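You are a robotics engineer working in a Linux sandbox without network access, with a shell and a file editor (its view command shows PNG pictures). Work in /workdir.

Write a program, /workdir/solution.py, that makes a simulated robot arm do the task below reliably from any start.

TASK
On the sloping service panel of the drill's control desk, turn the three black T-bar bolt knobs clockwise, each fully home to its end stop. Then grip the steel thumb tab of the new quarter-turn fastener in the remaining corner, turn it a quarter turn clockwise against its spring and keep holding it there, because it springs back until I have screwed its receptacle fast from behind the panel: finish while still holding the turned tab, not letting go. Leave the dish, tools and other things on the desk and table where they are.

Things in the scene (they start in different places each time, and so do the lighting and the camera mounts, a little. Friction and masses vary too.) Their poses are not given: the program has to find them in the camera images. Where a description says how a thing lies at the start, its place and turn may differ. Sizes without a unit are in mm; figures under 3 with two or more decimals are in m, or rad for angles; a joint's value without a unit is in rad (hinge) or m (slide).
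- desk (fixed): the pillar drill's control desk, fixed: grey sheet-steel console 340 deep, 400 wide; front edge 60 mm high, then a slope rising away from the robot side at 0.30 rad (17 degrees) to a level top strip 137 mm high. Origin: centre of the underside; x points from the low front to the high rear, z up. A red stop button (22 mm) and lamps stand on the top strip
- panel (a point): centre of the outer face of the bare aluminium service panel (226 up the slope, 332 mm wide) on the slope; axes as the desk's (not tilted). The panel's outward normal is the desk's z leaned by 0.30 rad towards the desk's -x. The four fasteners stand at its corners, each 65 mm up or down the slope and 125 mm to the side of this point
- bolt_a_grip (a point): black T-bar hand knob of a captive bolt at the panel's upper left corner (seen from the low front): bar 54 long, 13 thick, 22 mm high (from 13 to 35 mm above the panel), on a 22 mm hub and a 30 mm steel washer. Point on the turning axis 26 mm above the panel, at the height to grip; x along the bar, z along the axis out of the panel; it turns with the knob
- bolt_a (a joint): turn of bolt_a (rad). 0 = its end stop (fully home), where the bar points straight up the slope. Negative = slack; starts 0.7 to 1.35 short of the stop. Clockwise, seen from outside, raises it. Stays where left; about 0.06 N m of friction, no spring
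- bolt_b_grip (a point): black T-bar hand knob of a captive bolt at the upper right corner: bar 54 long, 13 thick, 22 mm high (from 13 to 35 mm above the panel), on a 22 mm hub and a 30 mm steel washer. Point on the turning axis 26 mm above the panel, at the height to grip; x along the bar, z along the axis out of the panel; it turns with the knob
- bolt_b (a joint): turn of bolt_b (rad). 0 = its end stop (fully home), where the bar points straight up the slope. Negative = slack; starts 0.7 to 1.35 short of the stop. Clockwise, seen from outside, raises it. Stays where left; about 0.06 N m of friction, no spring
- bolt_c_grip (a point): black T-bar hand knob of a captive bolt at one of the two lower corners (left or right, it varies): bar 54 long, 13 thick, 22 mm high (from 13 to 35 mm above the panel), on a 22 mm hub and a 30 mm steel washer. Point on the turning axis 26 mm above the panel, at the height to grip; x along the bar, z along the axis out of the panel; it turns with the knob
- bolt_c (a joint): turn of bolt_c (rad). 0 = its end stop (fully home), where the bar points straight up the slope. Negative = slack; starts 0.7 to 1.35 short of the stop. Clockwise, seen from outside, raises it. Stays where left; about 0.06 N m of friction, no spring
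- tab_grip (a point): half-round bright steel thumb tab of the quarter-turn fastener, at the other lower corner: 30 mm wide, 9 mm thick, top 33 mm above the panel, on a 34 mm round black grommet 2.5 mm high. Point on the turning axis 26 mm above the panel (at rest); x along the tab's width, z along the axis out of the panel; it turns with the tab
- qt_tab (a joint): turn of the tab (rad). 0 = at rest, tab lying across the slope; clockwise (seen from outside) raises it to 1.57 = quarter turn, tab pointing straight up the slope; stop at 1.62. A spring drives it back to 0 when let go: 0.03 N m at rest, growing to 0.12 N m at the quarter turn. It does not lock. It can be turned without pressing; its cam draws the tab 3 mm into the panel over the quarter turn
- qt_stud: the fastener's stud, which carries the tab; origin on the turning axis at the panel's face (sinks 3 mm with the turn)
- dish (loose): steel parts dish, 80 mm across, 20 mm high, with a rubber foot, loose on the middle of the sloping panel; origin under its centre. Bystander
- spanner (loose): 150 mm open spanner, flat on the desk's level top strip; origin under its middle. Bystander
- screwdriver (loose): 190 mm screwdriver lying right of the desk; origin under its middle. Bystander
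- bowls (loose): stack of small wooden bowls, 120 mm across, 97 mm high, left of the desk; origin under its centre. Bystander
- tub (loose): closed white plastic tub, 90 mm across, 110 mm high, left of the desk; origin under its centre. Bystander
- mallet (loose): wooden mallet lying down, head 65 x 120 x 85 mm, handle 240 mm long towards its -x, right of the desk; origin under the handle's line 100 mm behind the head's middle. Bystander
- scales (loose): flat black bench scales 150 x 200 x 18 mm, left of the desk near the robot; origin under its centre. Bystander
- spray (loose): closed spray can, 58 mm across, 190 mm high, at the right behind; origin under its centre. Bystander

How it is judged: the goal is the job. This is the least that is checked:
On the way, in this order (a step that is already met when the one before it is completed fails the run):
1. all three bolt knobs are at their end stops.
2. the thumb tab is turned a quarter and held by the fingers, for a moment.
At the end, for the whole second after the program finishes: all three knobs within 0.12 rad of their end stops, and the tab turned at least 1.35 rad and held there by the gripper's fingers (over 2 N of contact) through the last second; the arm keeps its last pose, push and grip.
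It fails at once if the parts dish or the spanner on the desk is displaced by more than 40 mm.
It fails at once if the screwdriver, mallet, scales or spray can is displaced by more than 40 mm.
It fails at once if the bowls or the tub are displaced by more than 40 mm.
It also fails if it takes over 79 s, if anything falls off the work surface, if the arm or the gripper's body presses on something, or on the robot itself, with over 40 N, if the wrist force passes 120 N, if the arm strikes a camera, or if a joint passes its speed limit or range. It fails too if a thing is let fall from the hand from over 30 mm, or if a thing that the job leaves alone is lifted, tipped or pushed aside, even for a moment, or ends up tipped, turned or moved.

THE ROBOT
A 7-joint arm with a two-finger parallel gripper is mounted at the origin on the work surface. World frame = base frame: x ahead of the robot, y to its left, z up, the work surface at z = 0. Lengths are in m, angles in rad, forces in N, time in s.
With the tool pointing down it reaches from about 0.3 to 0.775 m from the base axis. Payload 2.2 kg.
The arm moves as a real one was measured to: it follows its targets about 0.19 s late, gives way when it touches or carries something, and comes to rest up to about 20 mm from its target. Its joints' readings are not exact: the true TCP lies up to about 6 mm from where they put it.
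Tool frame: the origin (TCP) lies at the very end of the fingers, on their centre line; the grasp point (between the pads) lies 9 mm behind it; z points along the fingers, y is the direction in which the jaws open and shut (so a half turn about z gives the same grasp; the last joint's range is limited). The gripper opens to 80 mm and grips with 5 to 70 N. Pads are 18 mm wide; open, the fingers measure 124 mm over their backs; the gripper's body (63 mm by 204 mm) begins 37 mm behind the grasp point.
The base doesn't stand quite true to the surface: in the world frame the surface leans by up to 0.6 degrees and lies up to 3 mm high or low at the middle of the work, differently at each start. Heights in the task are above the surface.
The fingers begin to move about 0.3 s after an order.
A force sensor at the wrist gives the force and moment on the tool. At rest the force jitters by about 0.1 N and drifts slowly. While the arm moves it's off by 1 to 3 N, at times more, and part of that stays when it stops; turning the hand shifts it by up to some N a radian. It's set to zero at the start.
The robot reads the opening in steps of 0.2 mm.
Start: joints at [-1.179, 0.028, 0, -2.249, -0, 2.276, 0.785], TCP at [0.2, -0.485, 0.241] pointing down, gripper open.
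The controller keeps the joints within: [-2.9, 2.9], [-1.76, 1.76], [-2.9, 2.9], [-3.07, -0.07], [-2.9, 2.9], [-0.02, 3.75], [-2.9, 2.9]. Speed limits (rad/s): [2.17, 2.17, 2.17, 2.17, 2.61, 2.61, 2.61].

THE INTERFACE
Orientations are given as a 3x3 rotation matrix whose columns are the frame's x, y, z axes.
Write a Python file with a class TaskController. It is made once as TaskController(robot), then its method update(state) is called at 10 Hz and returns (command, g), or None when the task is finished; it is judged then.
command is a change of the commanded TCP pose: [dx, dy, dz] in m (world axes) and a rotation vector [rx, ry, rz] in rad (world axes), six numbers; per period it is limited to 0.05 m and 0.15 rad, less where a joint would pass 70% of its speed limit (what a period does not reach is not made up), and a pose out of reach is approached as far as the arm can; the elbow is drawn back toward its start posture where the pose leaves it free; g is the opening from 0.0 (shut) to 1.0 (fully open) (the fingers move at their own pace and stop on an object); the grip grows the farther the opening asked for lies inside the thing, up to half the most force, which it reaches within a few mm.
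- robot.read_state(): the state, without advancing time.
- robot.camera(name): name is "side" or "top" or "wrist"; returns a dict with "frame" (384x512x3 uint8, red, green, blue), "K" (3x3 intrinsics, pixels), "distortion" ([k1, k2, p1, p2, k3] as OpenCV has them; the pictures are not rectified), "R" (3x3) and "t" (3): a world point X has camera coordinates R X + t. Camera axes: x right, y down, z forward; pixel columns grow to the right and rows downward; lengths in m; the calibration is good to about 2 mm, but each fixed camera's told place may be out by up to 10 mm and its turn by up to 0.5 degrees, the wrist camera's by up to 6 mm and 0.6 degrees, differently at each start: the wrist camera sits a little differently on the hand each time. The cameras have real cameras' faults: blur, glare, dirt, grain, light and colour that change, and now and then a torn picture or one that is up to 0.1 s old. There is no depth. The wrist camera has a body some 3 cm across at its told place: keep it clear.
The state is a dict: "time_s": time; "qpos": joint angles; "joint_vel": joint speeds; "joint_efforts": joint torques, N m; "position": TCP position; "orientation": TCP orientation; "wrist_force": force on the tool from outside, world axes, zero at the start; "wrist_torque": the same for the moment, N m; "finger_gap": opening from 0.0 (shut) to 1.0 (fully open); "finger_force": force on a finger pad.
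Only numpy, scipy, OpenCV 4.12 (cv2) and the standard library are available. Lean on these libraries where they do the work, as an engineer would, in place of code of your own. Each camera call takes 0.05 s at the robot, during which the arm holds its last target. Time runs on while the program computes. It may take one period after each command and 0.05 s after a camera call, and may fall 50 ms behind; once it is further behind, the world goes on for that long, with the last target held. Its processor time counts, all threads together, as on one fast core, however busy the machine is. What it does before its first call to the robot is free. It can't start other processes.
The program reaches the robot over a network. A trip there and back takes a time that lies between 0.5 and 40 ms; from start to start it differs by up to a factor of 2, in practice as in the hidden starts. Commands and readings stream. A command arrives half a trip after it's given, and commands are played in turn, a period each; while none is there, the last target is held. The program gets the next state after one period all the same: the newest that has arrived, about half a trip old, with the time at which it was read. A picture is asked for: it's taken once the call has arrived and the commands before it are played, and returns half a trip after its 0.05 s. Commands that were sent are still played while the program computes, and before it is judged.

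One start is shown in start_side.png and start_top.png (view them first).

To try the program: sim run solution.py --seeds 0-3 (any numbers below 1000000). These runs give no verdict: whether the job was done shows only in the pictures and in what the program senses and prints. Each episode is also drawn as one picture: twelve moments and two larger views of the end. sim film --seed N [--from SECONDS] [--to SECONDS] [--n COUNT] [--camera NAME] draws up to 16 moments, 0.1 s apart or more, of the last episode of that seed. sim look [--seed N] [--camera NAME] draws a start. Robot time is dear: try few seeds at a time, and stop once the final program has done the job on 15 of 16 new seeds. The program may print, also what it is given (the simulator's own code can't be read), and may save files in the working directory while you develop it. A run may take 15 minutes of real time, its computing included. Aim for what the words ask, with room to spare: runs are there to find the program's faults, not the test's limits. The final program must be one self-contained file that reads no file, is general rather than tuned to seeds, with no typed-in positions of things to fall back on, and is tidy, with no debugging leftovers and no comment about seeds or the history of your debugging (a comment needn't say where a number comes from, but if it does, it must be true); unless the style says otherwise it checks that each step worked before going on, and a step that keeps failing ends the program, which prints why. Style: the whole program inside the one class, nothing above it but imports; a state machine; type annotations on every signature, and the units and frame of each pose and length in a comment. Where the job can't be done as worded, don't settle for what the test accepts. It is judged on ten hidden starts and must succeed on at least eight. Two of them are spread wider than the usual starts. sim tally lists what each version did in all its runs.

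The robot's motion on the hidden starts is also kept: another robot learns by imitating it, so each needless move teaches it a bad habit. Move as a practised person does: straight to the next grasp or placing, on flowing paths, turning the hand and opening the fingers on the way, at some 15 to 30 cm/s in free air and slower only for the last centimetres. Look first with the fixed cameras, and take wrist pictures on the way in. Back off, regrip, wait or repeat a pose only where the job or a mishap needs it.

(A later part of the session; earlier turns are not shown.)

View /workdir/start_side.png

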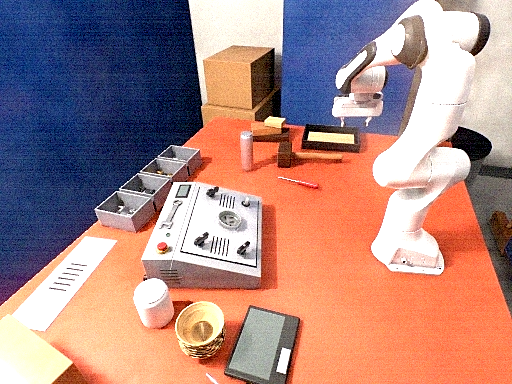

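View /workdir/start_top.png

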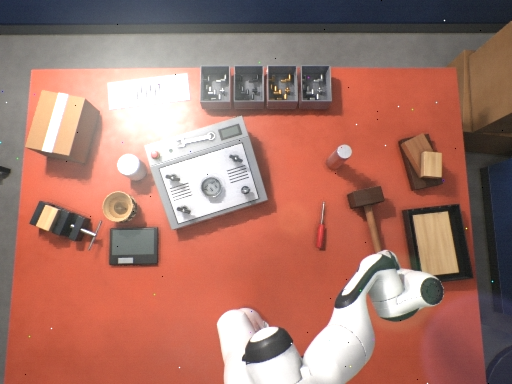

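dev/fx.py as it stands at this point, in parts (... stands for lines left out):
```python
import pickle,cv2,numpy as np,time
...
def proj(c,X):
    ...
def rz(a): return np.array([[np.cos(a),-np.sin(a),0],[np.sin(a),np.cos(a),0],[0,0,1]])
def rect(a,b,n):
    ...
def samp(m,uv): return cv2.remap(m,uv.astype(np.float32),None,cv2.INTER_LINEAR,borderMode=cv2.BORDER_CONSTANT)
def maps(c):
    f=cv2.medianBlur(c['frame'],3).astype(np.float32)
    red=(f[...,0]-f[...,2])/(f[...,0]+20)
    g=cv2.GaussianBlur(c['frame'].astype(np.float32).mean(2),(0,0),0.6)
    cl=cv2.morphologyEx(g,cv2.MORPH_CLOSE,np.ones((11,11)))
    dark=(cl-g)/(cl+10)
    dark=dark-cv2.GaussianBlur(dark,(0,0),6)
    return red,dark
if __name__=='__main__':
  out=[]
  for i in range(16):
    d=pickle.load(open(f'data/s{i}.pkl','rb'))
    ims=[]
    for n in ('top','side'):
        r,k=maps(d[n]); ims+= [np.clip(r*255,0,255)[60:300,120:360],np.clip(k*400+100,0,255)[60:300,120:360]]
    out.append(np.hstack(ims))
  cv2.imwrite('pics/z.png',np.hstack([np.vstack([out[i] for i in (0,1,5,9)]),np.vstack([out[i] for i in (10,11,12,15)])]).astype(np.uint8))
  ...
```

```bash
cd /workdir; cat > dev/ex.py <<'E'
import sys;sys.path.insert(0,'/workdir/dev')
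import numpy as np,pickle,time
from scipy.spatial.transform import Rotation as Ro
E
sed -n '/^import pickle/,/^if __name__/p' dev/fx.py | head -n -1 >> dev/ex.py; sed -n '/^def top_z/,/^if __name__/p' dev/fx2.py | head -n -1 >> dev/ex.py; cat >> dev/ex.py <<'E'
class TaskController:
    def __init__(s,r): s.r=r;s.g=s.run();s.log=[];s.pics=[]
    def update(s,st):
        s.st=st
        try:
            o=next(s.g); s.log.append((st,s.p.copy(),s.R.as_matrix(),o[1])); return o
        except StopIteration:
            pickle.dump((s.log,s.pics,s.b,s.d),open('/workdir/data/e%d.pkl'%time.time_ns(),'wb'));return None
    def pic(s):
        c=s.r.camera('wrist');s.pics.append((c,s.st,s.r.read_state()))
    def go(s,p,R,T,g=.6,hold=0,pe=0):
        p0,R0=s.p.copy(),s.R;rv=(R*R0.inv()).as_rotvec();n=int(T*10)
        for k in range(1,n+1+hold):
            t=min(k/n,1);t=t*t*(3-2*t);q=p0+(p-p0)*t;Q=Ro.from_rotvec(rv*t)*R0
            c=np.r_[q-s.p,(Q*s.R.inv()).as_rotvec()];s.p,s.R=q,Q
            if pe and k%pe==0: s.pic()
            yield c,g
    def run(s):
        s.d=d={n:s.r.camera(n) for n in('top','side','wrist')};s.b=b=find(d)[0]
        s.p=s.st['position'].copy();s.R=Ro.from_matrix(s.st['orientation'])
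        Rp=rz(b[3])@RP;c=rz(b[3])@P0+[b[1],b[2],0]
        def pose(u,v,h,a): return c+Rp@[u,v,h],Ro.from_matrix(Rp@rz(a)@np.diag([1,-1,-1]))
        yield from s.go(*pose(0,0,.2,0.5),3.5,hold=10,pe=5); s.pic()
        for u,v in((-.065,-.125),(.065,-.125),(.065,.125),(-.065,.125)):
            yield from s.go(*pose(u,v,.11,1.0),1.5,hold=5,pe=3); s.pic()
            yield from s.go(*pose(u,v,.065,1.0),0.8,hold=6); s.pic()
        for k in range(5): yield from s.go(*pose(u+.002*k,v,.065,1.0),0.1,hold=5)
        for k in range(5): yield from s.go(*pose(u+.008,v-.002*k,.065,1.0),0.1,hold=5)
        yield from s.go(*pose(u,v,.065,0),1.2,hold=8); s.pic()
        yield from s.go(*pose(u,v,.065,0),.1,g=0,hold=12); s.pic()
        yield from s.go(*pose(u,v,.065,0),.1,g=1,hold=15); s.pic()
E
sim run dev/ex.py --seeds 0-1; cd data; i=0; for f in e1*.pkl; do mv $f ex$i.pkl; i=$((i+1)); done; cd ..; cat > dev/an.py <<'E'
import pickle,cv2,numpy as np
from scipy.spatial.transform import Rotation as Ro
np.set_printoptions(precision=1,suppress=True,linewidth=200)
log,pics,b,d=pickle.load(open('data/ex0.pkl','rb'))
for k,(st,p,R,g) in enumerate(log):
    if k<60 and k%2: continue
    print(k,'%.2f'%st['time_s'],p*1e3,(st['position']-p)*1e3,Ro.from_matrix(st['orientation']@R.T).as_rotvec()*1e3,st['wrist_force'],st['wrist_torque']*100,'%.1f'%(st['finger_gap']*80))
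for c,s0,s1 in pics:
    C=-c['R'].T@c['t']
    print('%.3f %.3f'%(s0['time_s'],s1['time_s']),*[s['orientation'].T@(C-s['position'])*1e3 for s in(s0,s1)])
ims=[p[0]['frame'][:,:,::-1] for p in pics];print(len(ims))
l2=[p[0]['frame'][:,:,::-1] for p in pickle.load(open('data/ex1.pkl','rb'))[1]]
ims=[ims[i] for i in(3,4,5,9,12,16,17,24,25,32,33,41)]+[l2[i] for i in (9,17,25,41)]
cv2.imwrite('pics/z.png',np.vstack([np.hstack(ims[r*4:r*4+4]) for r in range(4)]))
E
python3 dev/an.py
```

View /workdir/pics/z.png

```text
seed 0: ran (34.98 s, 0.13 s of it while the program computed)
  peaks (forces smoothed over 0.04 s; joint_speed as a share of its limit): {'wrist_N': 1.94, 'joint_speed': 0.5}
seed 1: ran (34.94 s, 0.15 s of it while the program computed)
  peaks (forces smoothed over 0.04 s; joint_speed as a share of its limit): {'wrist_N': 1.61, 'joint_speed': 0.47}
seed 0 drawn, picture: /workdir/pics/film_18_0.png
seed 1 drawn, picture: /workdir/pics/film_18_1.png
2 run
0 0.00 [ 201.  -483.9  238.3] [-0.6 -1.1 -0.1] [ 0.6  0.6 -4.3] [0. 0. 0.] [ 0.4 -0.9  0.3] 79.9
2 0.55 [ 205.7 -475.8  239.3] [-5.3 -9.2 -1.1] [  5.    5.3 -37.5] [-0.  -0.   0.2] [-0.1 -1.6 -0.1] 79.9
4 0.75 [ 214.5 -460.6  241.1] [-12.3 -23.6  -3. ] [ 13.5  14.  -94.3] [-0.1  0.3 -1. ] [-1.   2.  -0.8] 77.3
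6 1.04 [ 226.9 -439.2  243.7] [-15.  -35.8  -7.4] [  29.8   29.3 -132.7] [-0.3 -0.6  0.9] [-3.3  0.3 -0. ] 50.5
8 1.24 [ 242.4 -412.6  246.9] [-21.8 -49.5  -9.6] [  36.6   43.  -174.2] [-0.4 -0.3 -0.2] [-2.9  3.3 -0. ] 48.1
10 1.54 [ 260.2 -381.8  250.7] [-16.7 -44.5  -8.2] [  34.9   43.3 -160.7] [0.9 1.4 0.3] [11.8 -5.8  2.8] 47.9
12 1.74 [ 279.9 -347.9  254.8] [-27.2 -59.8  -8.9] [  42.    51.8 -221.4] [-1.3  0.3 -0.8] [-0.9  9.8  0.5] 47.9
14 1.94 [ 300.9 -311.7  259.2] [-28.8 -66.3 -10.8] [  48.5   55.5 -244.3] [ 2.5  2.2 -0.8] [2.4 8.5 0.8] 47.9
16 2.23 [ 322.6 -274.2  263.7] [-25.2 -58.2  -8.4] [  43.3   55.4 -232.1] [ 2.3  1.3 -0.4] [ 6.  15.9  0.4] 47.9
18 2.43 [ 344.5 -236.6  268.2] [-31.  -67.5  -9.6] [  48.7   58.8 -257.7] [-0.7 -1.2  0.1] [ 3.6 20.6  1.3] 47.9
20 2.73 [ 365.9 -199.7  272.7] [-19.  -46.9  -7.1] [  38.5   51.  -195.1] [1.1 2.2 1.4] [22.6 12.1  8.2] 47.9
22 2.93 [ 386.3 -164.5  277. ] [-29.  -60.3  -7.7] [  40.7   57.2 -240.2] [-0.9  0.7  1.3] [-1.4 32.4  0.6] 47.9
24 3.13 [ 405.2 -132.   280.9] [-27.2 -58.2  -7.8] [  39.3   56.  -232.9] [-0.9  1.5  1.2] [ 5.5 30.3  3.4] 48.1
26 3.42 [ 421.9 -103.2  284.4] [-20.8 -43.6  -6.2] [  30.    49.8 -188.9] [1.5 2.2 0.5] [ 1.7 37.   2.2] 48.1
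28 3.62 [435.9 -79.1 287.3] [-23.5 -45.1  -6.7] [  25.7   46.4 -181.6] [ 0.5  1.3 -1.6] [-0.9 37.7  2. ] 48.1
30 3.92 [446.6 -60.6 289.5] [-18.2 -23.   -4.3] [  11.6   31.  -109.3] [-0.9  3.1 -1.2] [ 8.8 36.8  9.1] 48.1
32 4.12 [453.4 -48.8 291. ] [-19.2 -23.7  -3.2] [   7.7   28.5 -102.5] [-0.5  1.5  0.4] [-4.8 44.5  2.6] 48.1
34 4.33 [455.8 -44.7 291.5] [-12.8 -12.3  -1.9] [  2.6  21.7 -59.4] [0.2 2.2 0.3] [-3.  43.7  5.6] 48.1
36 4.62 [455.8 -44.7 291.5] [-5.8 -0.5 -1.6] [  0.4  17.3 -18. ] [-0.   2.4  0.4] [-4.3 43.4  3.8] 48.1
38 4.82 [455.8 -44.7 291.5] [-5.  -0.3 -1.6] [  3.9  16.2 -14.2] [-0.3  2.5  0.2] [-7.2 45.5  4.5] 48.1
40 5.12 [455.8 -44.7 291.5] [-4.8  0.3 -1.3] [ 10.2  14.4 -13.3] [-0.2  2.2  0.5] [-6.3 45.1  3.6] 48.1
42 5.32 [455.8 -44.7 291.5] [-4.8  0.3 -1.2] [ 10.7  14.  -11.6] [-0.3  2.2  0.7] [-7.4 44.5  4.1] 48.1
44 5.52 [455.8 -44.7 291.5] [-4.7  0.1 -1.2] [10.4 13.8 -8.3] [-0.2  2.1  0.7] [-6.7 44.5  4.4] 48.1
46 5.90 [455.  -50.9 286.4] [-3.8  6.1  3.9] [ 16.9  14.6 -27. ] [-0.4  2.3  0.5] [-7.5 44.2  3.7] 48.1
48 6.19 [452.7 -67.3 273. ] [-1.  18.7 15.7] [ 31.7  16.  -79.5] [-0.4  2.9  0.3] [-7.8 44.8  4.3] 48.1
50 6.39 [449.6 -90.  254.5] [ 3.  33.2 29.6] [  49.    17.4 -132.7] [-0.5  3.6  0.6] [-2.9 42.8  6. ] 48.1
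52 6.68 [ 446.1 -115.5  233.6] [ 4.4 33.4 31.8] [  54.4   20.5 -149.5] [-1.4  1.4  0.3] [-6.2 44.7  2.7] 48.1
54 6.97 [ 442.7 -140.   213.6] [ 2.5 26.9 27.9] [  39.5   20.3 -122.8] [-2.   2.2  0.1] [-17.1  50.3   3.4] 48.1
56 7.17 [ 440.  -160.   197.2] [ 3.2 31.1 30.4] [  43.4   21.9 -131.9] [-1.5  3.7 -0. ] [-2.4 43.8  5.2] 48.1
58 7.47 [ 438.3 -171.8  187.6] [-1.6 17.3 16.9] [ 31.8  22.5 -83.7] [-0.1  1.8  1.1] [-9.2 47.1  2.6] 48.1
60 7.76 [ 438.1 -173.4  186.3] [-6.   4.6  3.1] [ 17.4  18.6 -20.4] [-1.   0.8  1. ] [-13.   49.6   4.3] 48.1
61 7.86 [ 438.1 -173.4  186.3] [-6.1  2.4  0.6] [ 14.5  20.3 -12.7] [-1.2  2.4 -0.3] [-11.2  46.8   3.6] 48.1
62 7.96 [ 438.1 -173.4  186.3] [-5.5  1.8 -0.4] [13.1 20.4 -7.2] [-0.5  2.7  0.1] [-8.8 44.5  4.2] 48.1
63 8.15 [ 438.1 -173.4  186.3] [-4.9  1.4 -0.5] [12.7 19.7 -4.4] [-0.7  2.4  0.4] [-9.4 45.4  3.4] 48.1
64 8.25 [ 438.1 -173.4  186.3] [-4.8  1.4 -0.4] [12.7 19.3 -4.2] [-0.9  2.5  0.2] [-8.2 45.9  4.9] 48.1
65 8.35 [ 438.7 -173.3  184.4] [-5.2  1.6  1.5] [13.1 19.  -4. ] [-1.   2.4  0.3] [-10.   46.3   4.3] 48.1
66 8.54 [ 440.2 -173.1  179.6] [-6.2  2.5  6.4] [13.8 18.5 -2.9] [-1.   2.8  0. ] [-7.6 46.   5.2] 48.1
67 8.64 [ 442.3 -172.8  172.7] [-8.2  2.4 13.3] [14.4 18.  -3. ] [-1.1  2.6  0.4] [-8.4 44.7  4.1] 48.1
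68 8.74 [ 444.7 -172.5  164.8] [-10.3   2.3  20.4] [15.6 15.6 -3.2] [-0.9  2.2  0.2] [-9.4 46.7  4.3] 48.1
69 8.84 [ 447.1 -172.1  156.9] [-12.    2.4  25.7] [17.1 12.  -3.2] [-0.8  1.9  0.8] [-10.   46.5   5.3] 48.1
70 8.94 [ 449.2 -171.8  150. ] [-13.    2.6  27.5] [18.3  9.3 -3. ] [-1.7  2.6 -0.3] [-9.8 46.7  4.7] 48.1
71 9.04 [ 450.7 -171.6  145.1] [-12.9   2.8  25.4] [18.9  8.2 -2.7] [-0.6  2.1 -0.2] [-8.7 47.3  4.8] 48.1
72 9.14 [ 451.3 -171.6  143.3] [-11.3   3.3  19.3] [18.9  8.7 -2.2] [-1.1  2.8  0.7] [-9.3 47.9  4.1] 48.1
73 9.24 [ 451.3 -171.6  143.3] [-8.9  3.9 11.5] [18.2 10.7 -1.4] [-0.4  2.8  0.5] [-10.1  47.3   4.9] 48.1
74 9.34 [ 451.3 -171.6  143.3] [-6.7  4.3  4.9] [17.  14.  -0.7] [-1.2  2.2 -0.2] [-8.4 46.4  4.9] 48.1
75 9.44 [ 451.3 -171.6  143.3] [-5.1  4.1  0.5] [15.9 17.7 -0.4] [-1.   2.7  0.2] [-7.6 46.   4.7] 48.1
76 9.54 [ 451.3 -171.6  143.3] [-4.1  3.6 -1.3] [15.5 19.9 -0.8] [-0.7  2.8 -0. ] [-9.6 45.6  4.4] 48.1
77 9.64 [ 451.3 -171.6  143.3] [-3.6  3.  -1.3] [15.6 19.5 -1.7] [-0.9  2.4  0.2] [-9.2 45.   3.5] 48.1
78 9.74 [ 451.3 -171.6  143.3] [-3.4  2.6 -1.1] [15.7 18.6 -2.4] [-0.7  2.6  0.8] [-8.8 46.3  4.3] 48.1
79 9.84 [ 452.7 -171.4  144.3] [-4.7  2.3 -2. ] [16.  18.2 -2.8] [-0.9  2.6  0.4] [-9.9 44.7  4. ] 48.1
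80 10.03 [ 456.6 -170.8  147.3] [-8.6  1.8 -5. ] [16.8 18.1 -2.8] [-0.9  2.6  0.1] [-8.5 45.1  4. ] 48.1
81 10.13 [ 462.7 -169.9  151.8] [-14.5   1.   -9.4] [16.9 17.7 -2.7] [-1.   2.5  0.2] [-9.7 47.5  4.6] 48.1
82 10.32 [ 470.6 -168.8  157.6] [-18.8   0.1 -12.8] [15.2 11.4 -0.1] [-0.2  2.   0.5] [-8.5 43.8  5.3] 48.1
83 10.43 [ 479.8 -167.5  164.4] [-25.5  -1.2 -17.8] [12.6  7.5  3.9] [-1.2  2.4  0.2] [-8.3 51.3  4.4] 48.1
84 10.53 [ 489.9 -166.1  172. ] [-31.3  -3.1 -22.1] [5.1 3.3 9.9] [-1.3  1.5 -0.3] [-9.1 53.4  4.5] 48.1
85 10.72 [ 500.7 -164.6  179.9] [-27.5  -3.4 -19.4] [-5.2 -6.4  9.4] [-0.8  2.3  0.9] [-4.9 41.9  4.6] 48.1
86 10.82 [ 511.7 -163.   188.1] [-32.9  -3.9 -23.3] [-5.5 -8.9 10.6] [-2.   3.3 -0.3] [-6.6 53.1  4.1] 48.1
87 10.92 [ 522.4 -161.5  196.1] [-37.   -4.4 -25.9] [-5.4 -8.  11. ] [-0.8  3.   0.4] [-7.6 54.7  4. ] 48.1
88 11.12 [ 532.6 -160.1  203.6] [-28.3  -2.6 -17.9] [ -2.8 -11.6  10.4] [0.2 2.5 1.1] [-4.8 40.8  3.4] 48.1
89 11.22 [ 541.8 -158.8  210.4] [-31.4  -3.2 -20.1] [ -2.4 -13.5  11.3] [-1.2  3.   0.3] [-8.2 52.5  3.6] 48.1
90 11.32 [ 549.7 -157.7  216.2] [-32.6  -3.5 -21.1] [ -2.5 -11.8  11.3] [-1.5  4.5  0.2] [-9.5 53.9  4.9] 48.1
91 11.51 [ 555.8 -156.8  220.8] [-21.5  -1.6 -12.9] [ -0.8 -13.4  11. ] [ 0.1  1.9 -0.2] [-5.1 41.2  4.3] 48.1
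92 11.61 [ 559.7 -156.3  223.7] [-19.8  -1.5 -11.9] [ -0.4 -14.8  11.6] [-1.7  2.5 -0.2] [-7.6 49.5  3.4] 48.1
93 11.71 [ 561.1 -156.1  224.7] [-16.   -1.2  -9.5] [ -0.5 -13.8  11.6] [-1.1  1.7 -0.4] [-8.4 52.2  5.3] 48.1
94 11.91 [ 561.1 -156.1  224.7] [-5.5  0.6 -2.5] [  0.3 -14.9  11.8] [-0.8  3.   1.1] [-6.8 45.3  4.5] 48.1
95 12.01 [ 561.1 -156.1  224.7] [-3.1  0.8 -1.3] [  0.4 -15.6  12.2] [-0.2  2.   0.2] [-8.5 49.1  3.7] 48.1
96 12.11 [ 561.1 -156.1  224.7] [-2.1  0.7 -1.1] [  0.3 -15.2  12.2] [-0.8  2.4 -0.1] [-8.5 48.4  4.1] 48.1
97 12.30 [ 561.1 -156.1  224.7] [-1.7  0.2 -1.4] [  0.1 -14.6  12. ] [-0.8  2.7  0.2] [-8.2 49.9  4.7] 48.1
98 12.40 [ 561.1 -156.1  224.7] [-1.7  0.1 -1.5] [  0.1 -14.4  12. ] [-0.9  2.3  0.2] [-8.3 49.8  4.2] 48.1
99 12.50 [ 561.7 -156.   222.9] [-2.3  0.1  0.3] [  0.2 -14.4  12. ] [-1.   2.6  0.2] [-8.3 49.5  4.8] 48.1
100 12.70 [ 563.2 -155.8  218. ] [-3.7 -0.1  5.2] [  0.3 -14.3  12.1] [-1.   2.6  0.4] [-7.6 49.4  4.4] 48.1
101 12.80 [ 565.3 -155.5  211.1] [-5.9 -0.4 12. ] [  0.5 -14.1  12.1] [-0.9  2.5  0.4] [-7.9 49.2  4.7] 48.1
102 12.90 [ 567.7 -155.2  203.2] [-8.4 -0.4 18.8] [  1.2 -12.5  12.4] [-0.1  2.7  0.6] [-8.6 49.3  3.8] 48.1
103 13.00 [ 570.1 -154.8  195.3] [-10.9  -0.2  23.7] [ 2.8 -7.7 13.3] [-1.   1.7  1.2] [-8.2 48.2  3.7] 48.1
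104 13.10 [ 572.2 -154.5  188.4] [-12.9   0.4  25.2] [ 5.3  0.5 14.8] [-1.4  3.3  0.6] [-8.5 48.7  3.8] 48.1
105 13.20 [ 573.7 -154.3  183.6] [-13.5   0.9  23.1] [ 7.2  8.9 16.1] [-1.2  2.7  1.1] [-8.2 48.   5.2] 48.1
106 13.30 [ 574.3 -154.2  181.7] [-12.2   1.   17.2] [ 5.8 12.8 16.4] [-0.2  3.4  0.5] [-9.1 46.7  4.5] 48.1
107 13.40 [ 574.3 -154.2  181.7] [-10.    1.2   9.3] [ 3.9 15.5 16.6] [-0.9  2.2 -0.2] [-7.8 45.2  3.1] 48.1
108 13.50 [ 574.3 -154.2  181.7] [-8.1  1.3  2.7] [ 2.8 17.8 16.8] [-1.3  2.7 -0.2] [-7.3 45.9  5.1] 48.1
109 13.60 [ 574.3 -154.2  181.7] [-6.6  1.2 -1.3] [ 2.8 19.4 16.8] [-0.9  2.1 -0.5] [-8.8 46.6  4.3] 48.1
110 13.70 [ 574.3 -154.2  181.7] [-5.6  1.  -2.7] [ 3.4 19.8 16.6] [-0.9  2.5 -0.6] [-8.9 44.6  5.3] 48.1
111 13.80 [ 574.3 -154.2  181.7] [-5.1  0.7 -2.3] [ 3.8 18.6 16.2] [-0.6  2.3 -0.1] [-8.3 45.5  4.7] 48.1
112 13.90 [ 574.3 -154.2  181.7] [-4.6  0.5 -1.8] [ 4.2 17.4 15.9] [-0.8  2.7  0. ] [-8.3 45.1  4.5] 48.1
113 14.00 [ 573.7 -151.1  182.3] [-3.9 -2.6 -2.2] [ 4.7 16.8 15.8] [-0.8  2.6 -0.1] [-8.6 46.1  4.3] 48.1
114 14.19 [ 571.9 -142.3  183.8] [ -2.1 -11.3  -3.7] [ 5.9 16.5 15.7] [-0.9  2.6  0.2] [-9.5 45.5  4.2] 48.1
115 14.29 [ 569.3 -128.7  186.2] [  0.7 -24.6  -6.1] [ 6.2 16.4 16.2] [-0.9  2.8  0.2] [-11.2  45.4   3.1] 48.1
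116 14.49 [ 565.8 -111.1  189.3] [  5.9 -35.7  -9. ] [10.6 15.5 18.2] [-0.9  3.4 -0.3] [-7.8 44.7  5.1] 48.1
117 14.59 [561.8 -90.5 192.9] [ 11.2 -52.1 -12.5] [13.9 14.7 17.4] [-1.1  2.2 -0.3] [-15.3  46.9   2. ] 48.1
118 14.69 [557.4 -67.7 196.8] [ 17.  -67.2 -16.3] [16.  15.3 15.1] [-0.4  1.  -0.1] [-21.8  44.8   1.6] 48.1
119 14.88 [552.6 -43.6 201.1] [ 20.8 -59.6 -17.6] [17.  17.  13.8] [-0.   3.1  1.8] [ 0.9 44.1  7. ] 48.1
120 14.98 [547.8 -19.1 205.4] [ 23.5 -69.1 -19. ] [17.7 16.5 16.3] [-0.6  1.6  0.9] [-11.9  43.2   2.8] 48.1
121 15.08 [543.1   5.  209.6] [ 25.  -77.7 -20.1] [15.7 18.6 14.5] [-0.4  1.1  0.7] [-19.4  44.5   1.4] 48.1
122 15.28 [538.7  27.8 213.6] [ 21.5 -55.9 -16. ] [15.  20.  13.9] [-1.2  5.6 -0.2] [ 7.9 46.3 10.8] 48.1
123 15.38 [534.6  48.4 217.2] [ 21.6 -61.2 -16.1] [15.2 19.  16.8] [0.  1.3 0.6] [-10.3  45.8   5.1] 48.1
124 15.48 [531.2  65.9 220.2] [ 21.3 -64.4 -16.1] [11.9 19.4 13.9] [-1.   0.7  0.6] [-18.5  44.6   1.9] 48.1
125 15.68 [528.6  79.5 222.6] [ 16.8 -39.2 -12. ] [11.2 16.7 12.9] [-2.   4.9 -0.5] [ 7.2 45.9  9.2] 48.1
126 15.78 [526.8  88.3 224.2] [ 15.4 -34.7 -10.9] [12.1 14.2 15.6] [-0.8  3.  -1.6] [-6.9 46.9  6.1] 48.1
127 15.88 [526.2  91.5 224.7] [ 13.6 -27.3  -9.1] [10.3 11.7 14. ] [-1.3  1.7  0. ] [-12.3  46.5   3.8] 48.1
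128 16.07 [526.2  91.5 224.7] [ 9.5 -5.7 -5.4] [11.2  6.7 13.9] [-1.7  2.6 -0.8] [ 0.3 47.7  6.5] 48.1
129 16.18 [526.2  91.5 224.7] [ 8.3 -1.3 -4.5] [11.8  5.5 15.2] [-1.5  3.3  0.3] [-6.  48.4  6. ] 48.1
130 16.27 [526.2  91.5 224.7] [ 7.9 -0.2 -4.1] [11.4  5.  15. ] [-1.   2.8  0.2] [-8.  47.5  3.8] 48.1
131 16.47 [526.2  91.5 224.7] [ 7.8 -0.1 -4.2] [11.2  5.1 14.9] [-0.9  2.6  0.1] [-9.4 46.4  4. ] 48.1
132 16.57 [526.2  91.5 224.7] [ 7.8 -0.1 -4.2] [11.1  5.1 15. ] [-1.1  2.5  0.1] [-10.1  46.7   5.4] 48.1
133 16.67 [526.8  91.6 222.9] [ 7.2 -0.1 -2.4] [11.   5.1 15. ] [-1.   2.5  0.1] [-8.4 47.4  4.4] 48.1
134 16.86 [528.3  91.8 218. ] [ 5.7 -0.2  2.5] [10.9  5.1 15.1] [-1.   2.6  0. ] [-9.8 46.8  4.7] 48.1
135 16.96 [530.4  92.1 211.1] [ 3.5 -0.5  9.3] [10.6  5.3 15.1] [-0.8  2.4  0.4] [-9.5 46.   4.3] 48.1
136 17.06 [532.8  92.4 203.2] [ 0.6 -1.1 16.6] [ 9.6  6.3 14.8] [-1.1  2.4  0.3] [-7.8 44.6  3.8] 48.1
137 17.16 [535.2  92.7 195.3] [-3.  -1.9 23. ] [ 7.7  9.3 14.3] [-0.7  3.1  0.6] [-9.3 45.5  4.4] 48.1
138 17.26 [537.3  93.  188.4] [-5.9 -2.6 26.6] [ 5.6 12.9 13.6] [-1.4  1.9  0. ] [-9.8 45.4  3.8] 48.1
139 17.36 [538.8  93.3 183.6] [-6.6 -2.8 25.8] [ 4.6 13.  13.2] [-0.7  1.7 -0.6] [-8.1 44.8  4.6] 48.1
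140 17.46 [539.4  93.3 181.7] [-6.  -2.9 19.7] [ 4.3 13.1 13. ] [-0.6  2.4  0.8] [-8.5 45.8  4. ] 48.1
141 17.56 [539.4  93.3 181.7] [-5.1 -2.9 10.9] [ 4.3 14.3 12.9] [-0.5  3.3 -0.7] [-8.2 45.4  5. ] 48.1
142 17.66 [539.4  93.3 181.7] [-4.7 -2.9  3.4] [ 4.4 16.2 13. ] [-1.3  2.6 -0.5] [-8.3 46.8  4.5] 48.1
143 17.76 [539.4  93.3 181.7] [-4.7 -2.9 -1.2] [ 4.6 18.2 13.1] [-0.9  2.8 -0.2] [-8.5 46.7  4.3] 48.1
144 17.86 [539.4  93.3 181.7] [-4.6 -2.8 -2.7] [ 4.5 19.2 13.2] [-0.5  2.8  0.1] [-7.7 46.4  4. ] 48.1
145 17.96 [539.4  93.3 181.7] [-4.2 -2.7 -2.4] [ 4.3 18.3 13.4] [-0.9  2.8 -0.1] [-7.7 44.7  3.5] 48.1
146 18.06 [539.4  93.3 181.7] [-3.7 -2.5 -2. ] [ 4.1 17.2 13.7] [-0.7  2.9  0.3] [-8.  44.3  4.5] 48.1
147 18.16 [537.7  93.1 181.8] [-1.8 -2.2 -1.9] [ 3.9 16.8 13.8] [-0.9  2.4  0.2] [-7.6 44.3  4. ] 48.1
148 18.35 [532.8  92.4 181.9] [ 3.1 -1.6 -2. ] [ 3.4 16.7 13.8] [-0.7  2.5  0.2] [-8.2 45.8  3.3] 48.1
149 18.45 [525.2  91.3 182.2] [10.6 -0.5 -2.3] [ 3.3 16.7 13.9] [-1.1  2.6  0.3] [-7.2 46.1  4.1] 48.1
150 18.64 [515.5  90.  182.5] [20.3  0.9 -2.6] [ 2.9 16.7 14. ] [-0.8  2.4  0.3] [-6.9 44.1  4.7] 48.1
151 18.74 [504.1  88.4 182.9] [31.4  2.5 -3.3] [ 2.7 17.4 14.3] [-0.9  2.4  0.7] [-6.8 41.5  3.8] 48.1
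152 18.84 [491.5  86.6 183.3] [41.3  4.  -5.5] [ 2.1 19.4 14.5] [-0.5  3.1  0.5] [-6.7 40.2  3.4] 48.1
153 19.03 [478.1  84.7 183.8] [40.9  3.8 -9. ] [-0.4 22.4 15.7] [-1.8  2.6  0.1] [-9.1 48.9  4.4] 48.1
154 19.13 [464.5  82.8 184.2] [47.5  4.8 -8.8] [-1.9 22.6 16.5] [-0.8  1.6 -0.3] [-6.  41.4  3.3] 48.1
155 19.23 [451.2  80.9 184.7] [52.3  5.3 -8.6] [-3.6 22.7 17.2] [0.6 1.9 0.2] [-6.  40.   4.9] 48.1
156 19.43 [438.5  79.1 185.1] [42.7  3.6 -8.4] [-7.8 23.9 19.2] [-0.6  2.2  0.3] [-7.6 51.3  3.1] 48.1
157 19.52 [427.1  77.5 185.5] [45.   3.9 -7.4] [-9.2 23.4 19.5] [-0.7  2.   0.1] [-5.7 43.1  4.3] 48.1
158 19.62 [417.4  76.1 185.8] [45.1  3.8 -7.2] [-9.5 24.1 18.2] [-1.2  2.5  0.4] [-5.7 42.7  4.8] 48.1
159 19.82 [409.9  75.1 186.1] [31.6  1.9 -7.1] [-10.5  26.1  16.8] [-0.5  1.8 -0. ] [-7.6 51.1  4.2] 48.1
160 19.92 [405.   74.4 186.2] [28.8  1.5 -6. ] [-11.   25.   16.6] [-0.8  2.3  0.5] [-5.6 44.2  4.6] 48.1
161 20.02 [403.2  74.1 186.3] [23.4  0.6 -5.4] [-11.2  24.9  15.8] [-1.2  2.6 -0.3] [-5.6 44.1  5.2] 48.1
162 20.21 [403.2  74.1 186.3] [10.8 -1.4 -4.7] [-11.9  24.7  15.3] [-1.5  3.2  0.3] [-6.1 49.   4.5] 48.1
163 20.31 [403.2  74.1 186.3] [ 7.4 -1.9 -3.8] [-12.1  22.8  15.4] [-1.1  2.4 -0.4] [-5.6 45.7  4.8] 48.1
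164 20.41 [403.2  74.1 186.3] [ 5.5 -2.3 -3.1] [-12.1  21.3  15.3] [-1.   2.7 -0.2] [-6.4 45.6  4.1] 48.1
165 20.60 [403.2  74.1 186.3] [ 4.6 -2.6 -2.8] [-12.   20.5  15. ] [-0.8  2.6 -0.1] [-5.8 44.6  3.7] 48.1
166 20.70 [403.2  74.1 186.3] [ 4.6 -2.6 -2.8] [-12.   20.6  14.8] [-0.6  2.5  0.2] [-6.  45.3  5.4] 48.1
< truncated 78 characters > 0.1] [-5.8 45.1  3.4] 48.1
168 20.99 [405.3  74.4 179.6] [ 2.6 -2.9  3.9] [-11.8  20.6  14.8] [-0.6  2.4 -0.1] [-4.6 44.7  3.2] 48.1
169 21.09 [407.4  74.7 172.7] [ 0.4 -3.2 10.8] [-11.8  20.7  14.8] [-0.7  2.4  0.1] [-6.2 43.8  3. ] 48.1
170 21.19 [409.8  75.1 164.8] [-2.1 -3.6 18.5] [-11.5  18.9  14.8] [-0.6  2.5 -0. ] [-5.9 44.2  4.4] 48.1
171 21.29 [412.2  75.4 156.9] [-4.6 -3.9 25.3] [-10.4  14.   14.9] [-0.5  2.8  0.4] [-5.9 45.5  4.3] 48.1
172 21.39 [414.3  75.7 150. ] [-6.3 -4.  28.7] [-8.8  9.4 15.2] [-1.4  2.2  0.5] [-6.9 46.   4.5] 48.1
173 21.49 [415.8  75.9 145.1] [-6.9 -3.7 27.4] [-6.9  6.9 15.6] [-1.1  2.2 -0.3] [-6.1 45.   4.2] 48.1
174 21.59 [416.4  76.  143.3] [-6.8 -3.3 21. ] [-4.9  6.7 16. ] [-1.3  2.2  0.2] [-5.7 45.5  3.7] 48.1
175 21.69 [416.4  76.  143.3] [-6.8 -2.9 12.3] [-3.1  8.7 15.6] [-0.7  2.8  0.8] [-6.1 48.2  4.1] 48.1
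176 21.79 [416.4  76.  143.3] [-6.7 -2.5  5. ] [-1.6 12.2 14.6] [-0.7  2.9  0. ] [-6.4 47.8  4.8] 48.1
177 21.89 [416.4  76.  143.3] [-5.9 -2.2  0.5] [-0.8 15.6 13.9] [-1.5  1.9 -0.2] [-5.5 46.5  4.9] 48.1
178 21.99 [416.4  76.  143.3] [-4.9 -1.9 -1.2] [-0.5 17.6 13.5] [-1.1  2.3 -0.1] [-6.  46.2  4.2] 48.1
179 22.09 [416.4  76.  143.3] [-4.1 -1.7 -1.1] [-0.3 17.2 13.2] [-0.7  2.7  0.1] [-6.4 45.6  4.3] 48.1
180 22.19 [416.4  76.  143.3] [-3.7 -1.6 -0.8] [-0.1 16.4 13.1] [-0.8  2.7  0.1] [-5.7 45.   4.2] 48.1
181 22.29 [416.4  76.  143.3] [-3.6 -1.6 -0.7] [-0.1 16.2 13.1] [-0.8  2.4  0.2] [-6.2 46.4  3.8] 48.1
182 22.49 [416.4  76.  143.3] [-3.6 -1.5 -0.7] [-0.2 16.2 13.1] [-0.9  2.5  0.3] [-5.8 46.3  5.6] 48.1
183 22.59 [416.4  76.  143.3] [-3.6 -1.5 -0.7] [-0.2 16.2 13.1] [-0.9  2.6  0.3] [-7.8 45.4  4. ] 48.1
184 22.69 [416.4  76.  143.3] [-3.6 -1.5 -0.7] [-0.3 16.1 13.1] [-0.8  2.4  0.3] [-7.4 45.5  4.3] 48.1
185 22.79 [416.4  76.  143.3] [-3.6 -1.6 -0.7] [-0.4 16.1 13. ] [-0.8  2.5  0.2] [-6.8 45.6  4.3] 48.1
186 22.89 [416.4  76.  143.3] [-3.5 -1.8 -0.7] [-0.5 16.1 12.9] [-0.6  2.8  0.1] [-6.5 44.4  4.3] 48.1
187 22.99 [418.3  76.3 143.9] [-5.4 -2.2 -1.3] [-0.7 16.1 12.7] [-0.7  2.6  0.2] [-6.7 43.9  4.7] 48.1
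188 23.09 [418.3  76.3 143.9] [-5.4 -2.4 -1.3] [-0.8 16.1 12.6] [-1.   2.8  0. ] [-6.3 45.5  4.4] 48.1
189 23.19 [418.3  76.3 143.9] [-5.1 -2.5 -1.2] [-0.9 15.7 12.5] [-0.8  2.6  0.1] [-6.3 47.2  5.9] 48.1
190 23.29 [418.3  76.3 143.9] [-4.3 -2.5 -0.6] [-0.7 14.  12.4] [-0.7  2.6  0.5] [-6.7 45.   5. ] 48.1
191 23.39 [418.3  76.3 143.9] [-3.7 -2.6 -0.2] [-0.6 12.8 12.3] [-0.9  2.5  0.2] [-6.2 44.8  4.8] 48.1
192 23.49 [418.3  76.3 143.9] [-3.5 -2.7 -0. ] [-0.6 12.5 12.2] [-0.7  2.3  0. ] [-6.2 45.2  4.5] 48.1
193 23.59 [420.2  76.5 144.5] [-5.3 -3.  -0.6] [-0.8 12.4 12.1] [-0.9  2.7  0.2] [-6.7 45.9  5.1] 48.1
194 23.69 [420.2  76.5 144.5] [-5.3 -3.2 -0.6] [-0.8 12.4 12. ] [-0.8  2.7  0. ] [-6.3 47.2  4.2] 48.1
195 23.79 [420.2  76.5 144.5] [-5.1 -3.2 -0.5] [-0.9 12.  11.9] [-0.9  2.4  0.2] [-6.6 46.9  3.7] 48.1
196 23.89 [420.2  76.5 144.5] [-4.3 -3.2  0.1] [-0.7 10.5 11.8] [-0.6  2.5  0.1] [-7.3 45.8  3.9] 48.1
197 23.99 [420.2  76.5 144.5] [-3.6 -3.3  0.5] [-0.6  9.4 11.7] [-0.6  3.1  0.1] [-7.  45.7  4.1] 48.1
198 24.09 [420.2  76.5 144.5] [-3.4 -3.4  0.6] [-0.6  9.2 11.7] [-0.8  2.7 -0. ] [-6.1 47.1  3.1] 48.1
199 24.19 [422.1  76.8 145.1] [-5.3 -3.7 -0.1] [-0.7  9.3 11.6] [-0.9  2.5  0.1] [-6.9 46.1  4.9] 48.1
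200 24.29 [422.1  76.8 145.1] [-5.3 -3.8 -0.1] [-0.8  9.4 11.5] [-0.9  2.5  0.1] [-5.7 47.   5.1] 48.1
201 24.39 [422.1  76.8 145.1] [-5.1 -3.8 -0. ] [-0.8  9.1 11.5] [-1.3  2.4 -0.2] [-7.2 47.7  4.7] 48.1
202 24.49 [422.1  76.8 145.1] [-4.2 -3.7  0.4] [-0.5  7.8 11.5] [-0.4  2.8 -0.1] [-7.  46.7  4.6] 48.1
203 24.59 [422.1  76.8 145.1] [-3.5 -3.6  0.6] [-0.3  7.1 11.5] [-0.9  2.5 -0.2] [-6.6 45.7  4.8] 48.1
204 24.69 [422.1  76.8 145.1] [-3.2 -3.5  0.6] [-0.3  7.1 11.5] [-0.8  2.7 -0.1] [-6.7 47.4  3.9] 48.1
205 24.79 [424.   77.1 145.7] [-5.1 -3.8 -0.1] [-0.3  7.3 11.5] [-0.7  2.7  0. ] [-7.  46.7  3.5] 48.1
206 24.89 [424.   77.1 145.7] [-5.1 -3.8 -0.2] [-0.3  7.5 11.5] [-1.   2.5  0.1] [-6.6 45.9  4.3] 48.1
207 24.99 [424.   77.1 145.7] [-4.9 -3.7 -0.1] [-0.3  7.1 11.6] [-0.7  2.6 -0.4] [-6.8 47.7  3.1] 48.1
208 25.09 [424.   77.1 145.7] [-4.  -3.6  0.4] [ 0.   5.9 11.5] [-0.3  2.5  0.4] [-6.  45.3  3.4] 48.1
209 25.19 [424.   77.1 145.7] [-3.3 -3.5  0.6] [ 0.2  5.1 11.5] [-0.5  2.4  0.2] [-6.3 46.5  4. ] 48.1
210 25.29 [424.   77.1 145.7] [-3.1 -3.4  0.5] [ 0.2  5.1 11.6] [-0.7  2.7  0.3] [-5.8 45.9  4.3] 48.1
211 25.39 [424.   77.1 145.7] [-3.1 -3.4  0.4] [ 0.2  5.3 11.6] [-1.1  2.7  0.2] [-6.3 47.6  4.5] 48.1
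212 25.49 [424.   77.1 145.7] [-3.1 -3.4  0.4] [ 0.2  5.5 11.6] [-0.8  2.6  0. ] [-6.4 45.8  5. ] 48.1
213 25.59 [424.   77.1 145.7] [-3.1 -3.4  0.4] [ 0.2  5.5 11.6] [-0.9  2.8  0.2] [-6.6 46.6  5.3] 48.1
214 25.69 [424.   77.1 145.7] [-3.1 -3.4  0.4] [ 0.2  5.5 11.6] [-0.8  2.7  0.1] [-7.6 47.2  4.8] 48.1
215 25.79 [424.   77.1 145.7] [-3.1 -3.4  0.4] [ 0.2  5.5 11.6] [-0.8  2.6  0.1] [-6.7 47.6  4.3] 48.1
216 25.89 [424.   77.1 145.7] [-3.1 -3.4  0.4] [ 0.2  5.5 11.6] [-0.8  2.7  0.2] [-6.9 46.2  3.8] 48.1
217 25.99 [424.3  75.1 145.7] [-3.4 -1.4  0.4] [ 0.2  5.5 11.6] [-0.9  2.7  0.3] [-7.3 46.9  4.5] 48.1
218 26.09 [424.3  75.1 145.7] [-3.4 -1.4  0.4] [ 0.2  5.5 11.6] [-0.9  2.6  0.3] [-6.6 46.8  2.9] 48.1
219 26.19 [424.3  75.1 145.7] [-3.3 -1.7  0.4] [ 0.3  5.5 11.1] [-0.9  2.8  0. ] [-4.1 47.5  4.9] 48.1
220 26.29 [424.3  75.1 145.7] [-3.2 -2.5  0.4] [0.6 5.5 9. ] [-0.6  2.6 -0. ] [-6.5 47.   3.9] 48.1
221 26.39 [424.3  75.1 145.7] [-3.1 -3.1  0.4] [0.7 5.5 7.6] [-0.9  2.5 -0.1] [-7.5 47.5  4.7] 48.1
222 26.49 [424.3  75.1 145.7] [-3.  -3.2  0.4] [0.7 5.5 7.2] [-0.8  2.5 -0. ] [-7.5 47.1  3.6] 48.1
223 26.59 [424.5  73.1 145.7] [-3.3 -1.2  0.4] [0.7 5.5 7.3] [-0.9  2.8 -0. ] [-6.8 46.8  4. ] 48.1
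224 26.69 [424.5  73.1 145.7] [-3.3 -1.1  0.4] [0.8 5.5 7.5] [-1.   2.5  0.3] [-7.4 47.3  4. ] 48.1
225 26.79 [424.5  73.1 145.7] [-3.3 -1.3  0.4] [0.8 5.6 7.1] [-1.   2.7  0.2] [-4.5 48.2  4.3] 48.1
226 26.89 [424.5  73.1 145.7] [-3.2 -2.1  0.4] [1.1 5.6 5. ] [-1.2  2.6  0.3] [-7.2 47.3  3.3] 48.1
227 26.99 [424.5  73.1 145.7] [-3.1 -2.7  0.4] [1.2 5.6 3.5] [-0.7  2.8  0.1] [-6.9 46.5  3.8] 48.1
228 27.09 [424.5  73.1 145.7] [-3.  -2.8  0.4] [1.3 5.6 3.2] [-0.9  2.6 -0.1] [-7.  47.   4.7] 48.1
229 27.19 [424.8  71.1 145.7] [-3.3 -0.8  0.4] [1.3 5.6 3.3] [-0.8  2.7  0.1] [-6.  47.2  4.9] 48.1
230 27.29 [424.8  71.1 145.7] [-3.4 -0.7  0.4] [1.3 5.6 3.5] [-0.7  2.7 -0.1] [-6.2 47.   5.1] 48.1
231 27.39 [424.8  71.1 145.7] [-3.3 -0.9  0.4] [1.3 5.6 3. ] [-1.   2.9  0. ] [-5.2 47.2  4.7] 48.1
232 27.49 [424.8  71.1 145.7] [-3.2 -1.7  0.4] [1.6 5.7 1. ] [-1.1  2.4 -0. ] [-7.4 47.3  4. ] 48.1
233 27.59 [424.8  71.1 145.7] [-3.1 -2.3  0.4] [ 1.7  5.7 -0.5] [-0.8  2.5 -0. ] [-7.  46.5  4.8] 48.1
234 27.69 [424.8  71.1 145.7] [-3.1 -2.5  0.4] [ 1.7  5.7 -0.8] [-0.9  2.6  0.1] [-7.  47.1  4.8] 48.1
235 27.79 [425.1  69.1 145.7] [-3.3 -0.4  0.4] [ 1.7  5.7 -0.7] [-0.9  2.6  0.2] [-6.  45.8  4.7] 48.1
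236 27.89 [425.1  69.1 145.7] [-3.4 -0.4  0.4] [ 1.7  5.7 -0.6] [-0.9  2.6  0.2] [-5.9 47.3  5. ] 48.1
237 27.99 [425.1  69.1 145.7] [-3.3 -0.5  0.4] [ 1.8  5.7 -1.1] [-0.8  2.8  0.1] [-5.2 48.2  4.4] 48.1
238 28.09 [425.1  69.1 145.7] [-3.2 -1.4  0.4] [ 2.   5.7 -3. ] [-0.6  2.6  0.2] [-6.6 46.6  5. ] 48.1
239 28.19 [425.1  69.1 145.7] [-3.1 -1.9  0.4] [ 2.2  5.7 -4.5] [-0.8  2.7  0.1] [-8.  47.1  3.4] 48.1
240 28.29 [425.1  69.1 145.7] [-3.1 -2.1  0.4] [ 2.2  5.7 -4.8] [-0.5  2.4  0.1] [-6.5 45.9  3.9] 48.1
241 28.39 [424.9  69.3 145.6] [-2.9 -2.2  0.4] [-3.5  4.9 14.1] [-0.6  2.4  0.1] [-6.8 47.3  4.5] 48.1
242 28.49 [424.4  69.7 145.5] [-2.4 -2.5  0.6] [-19.3   2.6  66.2] [-0.7  2.4  0.1] [-7.2 46.4  3.6] 48.1
243 28.59 [423.7  70.2 145.3] [-1.7 -3.1  0.8] [-43.1  -0.8 144.7] [-0.6  2.5  0.1] [-6.4 46.1  5.1] 48.1
244 28.69 [422.8  70.9 145. ] [-0.8 -3.8  1. ] [-70.4  -4.7 234.6] [-0.8  2.5 -0. ] [-6.3 46.5  7.2] 48.1
245 28.79 [421.8  71.7 144.8] [ 0.2 -4.6  1.3] [-91.9  -7.8 305.6] [-0.3  2.9  0.8] [-6.3 47.3  7. ] 48.1
246 28.89 [420.7  72.6 144.5] [ 1.1 -4.8  1.5] [-106.7   -9.9  355.3] [-0.4  1.9  0.9] [-8.7 45.3  5.6] 48.1
247 28.99 [419.7  73.4 144.2] [ 1.9 -4.   1.7] [-115.2  -11.   384.2] [-0.2  2.5  0.6] [-5.8 47.3  4.4] 48.1
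248 29.09 [418.7  74.2 143.9] [ 2.6 -3.   1.9] [-117.6  -11.1  391.6] [-0.4  1.6 -0.7] [-5.4 47.6  4.7] 48.1
249 29.19 [417.8  74.9 143.7] [ 3.2 -2.4  2. ] [-113.7  -10.2  377.2] [-1.4  2.8  0.1] [-5.4 45.9  3.2] 48.1
250 29.29 [417.1  75.5 143.5] [ 3.7 -1.9  2.1] [-103.2   -8.3  341. ] [-0.7  1.3 -0.1] [-4.3 45.9  3.6] 48.1
251 29.39 [416.6  75.9 143.3] [ 3.9 -1.4  2.1] [-86.2  -5.5 283.1] [-0.1  2.7  0.1] [-5.6 45.1  4.5] 48.1
252 29.49 [416.4  76.  143.3] [ 3.7 -0.7  1.9] [-62.5  -1.6 203.7] [-0.3  1.9  0. ] [-4.4 44.1  3. ] 48.1
253 29.59 [416.4  76.  143.3] [ 3.2 -0.2  1.5] [-38.6   2.8 123.7] [1.3 1.8 0. ] [-3.9 45.2  2.6] 48.1
254 29.69 [416.4  76.  143.3] [ 2.7 -0.   1.2] [-22.3   6.   68.7] [ 0.5  2.1 -0.2] [-3.1 45.3  2.1] 48.1
255 29.79 [416.4  76.  143.3] [ 2.5 -0.2  1. ] [-13.9   7.7  40.2] [-0.3  1.8  0.1] [-3.5 45.6  2.3] 48.1
256 29.89 [416.4  76.  143.3] [ 2.5 -0.4  0.9] [-10.7   8.3  29.3] [0.5 1.6 0.4] [-4.1 43.5  2. ] 47.9
257 29.99 [416.4  76.  143.3] [ 2.5 -0.4  0.9] [-9.5  8.5 25.2] [0.3 1.8 0.2] [-3.  43.   3.6] 47.9
258 30.09 [416.4  76.  143.3] [ 2.5 -0.4  0.9] [-9.   8.6 23.5] [0.1 1.7 0.4] [-4.6 43.1  3.2] 47.9
259 30.19 [416.4  76.  143.3] [ 2.5 -0.4  0.9] [-8.7  8.6 22.7] [-0.   1.6  0.3] [-3.4 44.6  2.5] 47.9
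260 30.29 [416.4  76.  143.3] [ 2.5 -0.4  0.9] [-8.6  8.6 22.1] [0.2 1.5 0.5] [-3.6 43.6  4.3] 47.9
261 30.39 [416.4  76.  143.3] [ 2.5 -0.4  0.9] [-8.4  8.6 21.7] [0.  1.8 0.3] [-3.1 43.9  3.7] 47.9
262 30.58 [416.4  76.  143.3] [ 2.5 -0.4  0.9] [-8.2  8.7 21. ] [0.3 1.8 0.6] [-3.2 44.6  3.4] 47.9
263 30.68 [416.4  76.  143.3] [ 2.5 -0.4  0.9] [-8.2  8.7 20.7] [0.3 2.  0.3] [-4.1 43.5  3.4] 47.9
264 30.78 [416.4  76.  143.3] [ 2.5 -0.4  0.9] [-8.1  8.7 20.4] [0.1 1.9 0.5] [-4.6 45.1  3.1] 47.9
265 30.88 [416.4  76.  143.3] [ 2.5 -0.4  0.9] [-8.   8.7 20.1] [0.2 1.8 0.6] [-3.5 44.3  3.1] 45.3
266 30.98 [416.4  76.  143.3] [ 2.5 -0.7  0.9] [-7.9  8.7 19.4] [0.4 1.6 0.3] [-3.1 44.3  3.5] 36.4
267 31.08 [416.4  76.  143.3] [ 2.6 -1.3  0.9] [-7.8  8.7 17.9] [0.5 1.9 0.2] [-3.2 44.2  3.1] 26.6
268 31.18 [416.4  76.  143.3] [ 2.8 -2.   1. ] [-7.6  8.7 16. ] [0.2 1.9 0.3] [-4.  45.5  2.7] 16.7
269 31.28 [416.4  76.  143.3] [ 2.9 -2.5  1. ] [-7.4  8.7 14.7] [0.2 1.6 0.5] [-4.5 44.3  2.3] 6.8
270 31.38 [416.4  76.  143.3] [ 2.9 -2.7  1. ] [-7.1  8.7 14.2] [0.2 1.4 0.4] [-4.4 43.4  4. ] 0.8
271 31.48 [416.4  76.  143.3] [ 2.9 -2.6  1. ] [-6.7  8.8 13.9] [0.1 1.9 0.5] [-2.8 44.1  2.8] 0.4
272 31.58 [416.4  76.  143.3] [ 2.9 -2.5  1. ] [-6.2  8.8 13.4] [0.1 1.6 0.3] [-4.3 45.4  2.3] 0.4
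273 31.68 [416.4  76.  143.3] [ 2.9 -2.4  1. ] [-5.8  8.8 12.9] [0.  1.6 0.3] [-3.5 44.7  2.8] 0.4
274 31.78 [416.4  76.  143.3] [ 2.9 -2.4  1.1] [-5.4  8.8 12.4] [0.1 1.8 0.4] [-4.8 45.   1.8] 0.4
275 31.98 [416.4  76.  143.3] [ 2.9 -2.4  1.1] [-4.9  8.9 11.6] [0.1 1.7 0.4] [-3.1 44.1  2.5] 0.4
276 32.08 [416.4  76.  143.3] [ 2.9 -2.4  1.1] [-4.8  8.9 11.5] [0.1 1.7 0.3] [-3.6 44.1  2.2] 0.4
277 32.18 [416.4  76.  143.3] [ 2.9 -2.4  1.1] [-4.9  8.8 11.5] [-0.   1.7  0.4] [-2.7 45.7  2.3] 0.4
278 32.28 [416.4  76.  143.3] [ 2.9 -2.4  1.1] [-5.   8.8 11.4] [-0.   1.7  0.3] [-4.  44.2  2.5] 3.2
279 32.38 [416.4  76.  143.3] [ 2.9 -2.5  1.1] [-5.   8.8 11.4] [-0.   1.7  0.3] [-4.6 43.8  3.2] 11.9
280 32.48 [416.4  76.  143.3] [ 2.9 -2.5  1.1] [-5.1  8.8 11.4] [-0.   1.7  0.3] [-4.  43.9  3.2] 21.9
281 32.58 [416.4  76.  143.3] [ 2.9 -2.5  1.1] [-5.1  8.7 11.4] [-0.2  1.8  0.6] [-3.9 46.   3. ] 31.8
282 32.68 [416.4  76.  143.3] [ 2.9 -2.5  1.1] [-5.2  8.7 11.4] [-0.1  1.7  0.3] [-3.6 43.9  3.6] 41.7
283 32.78 [416.4  76.  143.3] [ 2.9 -2.5  1.1] [-5.2  8.7 11.3] [-0.2  1.7  0.4] [-3.7 43.9  2.3] 51.7
284 32.88 [416.4  76.  143.3] [ 2.9 -2.5  1.1] [-5.2  8.7 11.4] [-0.1  1.7  0.4] [-3.8 45.2  3.9] 61.6
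285 32.98 [416.4  76.  143.3] [ 2.9 -2.5  1.1] [-5.3  8.7 11.3] [0.  1.6 0.5] [-3.  44.9  3.3] 71.6
286 33.08 [416.4  76.  143.3] [ 2.9 -2.5  1.1] [-5.3  8.6 11.3] [-0.1  1.7  0.4] [-3.6 43.4  2.9] 78.7
287 33.18 [416.4  76.  143.3] [ 2.9 -2.5  1.1] [-5.4  8.6 11.3] [0.1 1.6 0.5] [-3.6 43.8  2.1] 79.9
288 33.28 [416.4  76.  143.3] [ 2.9 -2.5  1.2] [-5.4  8.6 11.3] [0.  1.7 0.3] [-4.2 44.   3. ] 79.9
289 33.38 [416.4  76.  143.3] [ 2.9 -2.5  1.2] [-5.4  8.6 11.3] [-0.1  1.7  0.5] [-3.1 42.6  2.7] 79.9
0.750 0.842 [ 72.3   3.7 -93.6] [ 72.7   8.2 -94.2]
1.342 1.442 [ 69.7  -1.4 -94.7] [ 76.   15.8 -92.3]
1.942 2.033 [ 70.9  -5.2 -94.8] [ 73.6  18.6 -92.4]
2.533 2.633 [ 74.1  -6.4 -94.8] [ 69.   21.8 -92.3]
3.133 3.225 [ 77.   -4.4 -94.3] [ 66.4  16.7 -93.1]
3.725 3.825 [ 76.6  -1.  -94. ] [ 66.4  13.7 -93.3]
4.325 4.417 [ 75.2   3.2 -93.6] [ 69.4   7.7 -94. ]
4.917 5.017 [ 72.4   5.5 -93.8] [ 72.3   5.5 -93.6]
5.517 5.608 [ 72.4   5.5 -93.8] [ 72.4   5.5 -93.8]
5.708 5.800 [ 72.4   5.4 -93.7] [ 72.4   5.5 -93.8]
6.000 6.092 [ 72.2   5.7 -93.7] [ 72.8   5.  -94. ]
6.392 6.483 [ 69.9   6.9 -92.1] [ 76.2   3.7 -96.3]
6.783 6.875 [ 68.1   6.  -90.9] [ 78.3   4.9 -97.5]
7.175 7.267 [ 68.2   5.3 -91.1] [ 78.1   5.8 -97.1]
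7.567 7.658 [ 69.7   4.5 -91.9] [ 75.7   6.6 -95.9]
7.958 8.050 [ 72.3   5.6 -93.5] [ 72.4   5.3 -93.8]
8.350 8.442 [ 72.6   5.4 -93.7] [ 72.    5.5 -93.8]
9.842 9.933 [ 72.4   5.5 -93.8] [ 72.4   5.5 -93.8]
10.133 10.225 [ 72.6   5.7 -93.9] [ 72.    4.9 -93.4]
10.525 10.617 [ 73.8   7.9 -94.8] [ 70.1   1.9 -92.3]
10.917 11.017 [ 74.8   9.1 -95.5] [ 68.6  -0.3 -91. ]
11.317 11.408 [ 74.6   9.  -95.1] [ 69.4   0.8 -91.9]
11.708 11.808 [ 73.9   7.8 -94.6] [ 70.3   2.2 -92.6]
12.108 12.200 [ 72.4   5.7 -93.6] [ 72.5   5.3 -93.9]
12.500 12.600 [ 72.4   5.4 -93.7] [ 72.4   5.5 -93.8]
14.000 14.092 [ 72.4   5.5 -93.8] [ 72.4   5.4 -93.7]
14.292 14.392 [ 72.9   5.3 -93.7] [ 70.9   5.7 -93.9]
14.692 14.783 [ 77.2   3.7 -93.6] [ 65.1   8.5 -93.7]
15.083 15.183 [ 79.6   1.2 -95. ] [ 60.8  12.3 -91.8]
15.483 15.575 [ 79.    1.3 -94.9] [ 63.5  11.  -92.2]
15.875 15.975 [ 76.5   2.8 -94.6] [ 66.5   9.2 -92.6]
16.275 16.367 [ 72.4   5.4 -93.8] [ 72.4   5.5 -93.8]
16.667 16.758 [ 72.4   5.4 -93.7] [ 72.4   5.5 -93.8]
18.158 18.250 [ 72.4   5.5 -93.8] [ 72.4   5.5 -93.8]
18.450 18.542 [ 72.4   5.4 -93.7] [ 72.4   5.5 -93.8]
18.842 18.933 [ 71.2   3.5 -93.4] [ 74.2   8.5 -93.8]
19.233 19.325 [ 70.2   1.8 -95. ] [ 75.3  10.3 -92.1]
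19.625 19.717 [ 70.1   1.8 -95. ] [ 75.2  10.1 -92.3]
20.017 20.108 [ 70.8   3.  -94.7] [ 74.2   8.3 -92.7]
20.408 20.500 [ 72.1   5.1 -94. ] [ 72.6   5.7 -93.5]
20.800 20.892 [ 72.4   5.5 -93.8] [ 72.4   5.4 -93.7]
22.292 22.392 [ 72.4   5.4 -93.8] [ 72.4   5.5 -93.8]
30.392 30.483 [ 72.4   5.5 -93.8] [ 72.4   5.4 -93.8]
31.783 31.883 [ 72.4   5.5 -93.8] [ 72.4   5.4 -93.7]
33.483 33.575 [ 72.4   5.4 -93.8] [ 72.4   5.4 -93.8]
45
```

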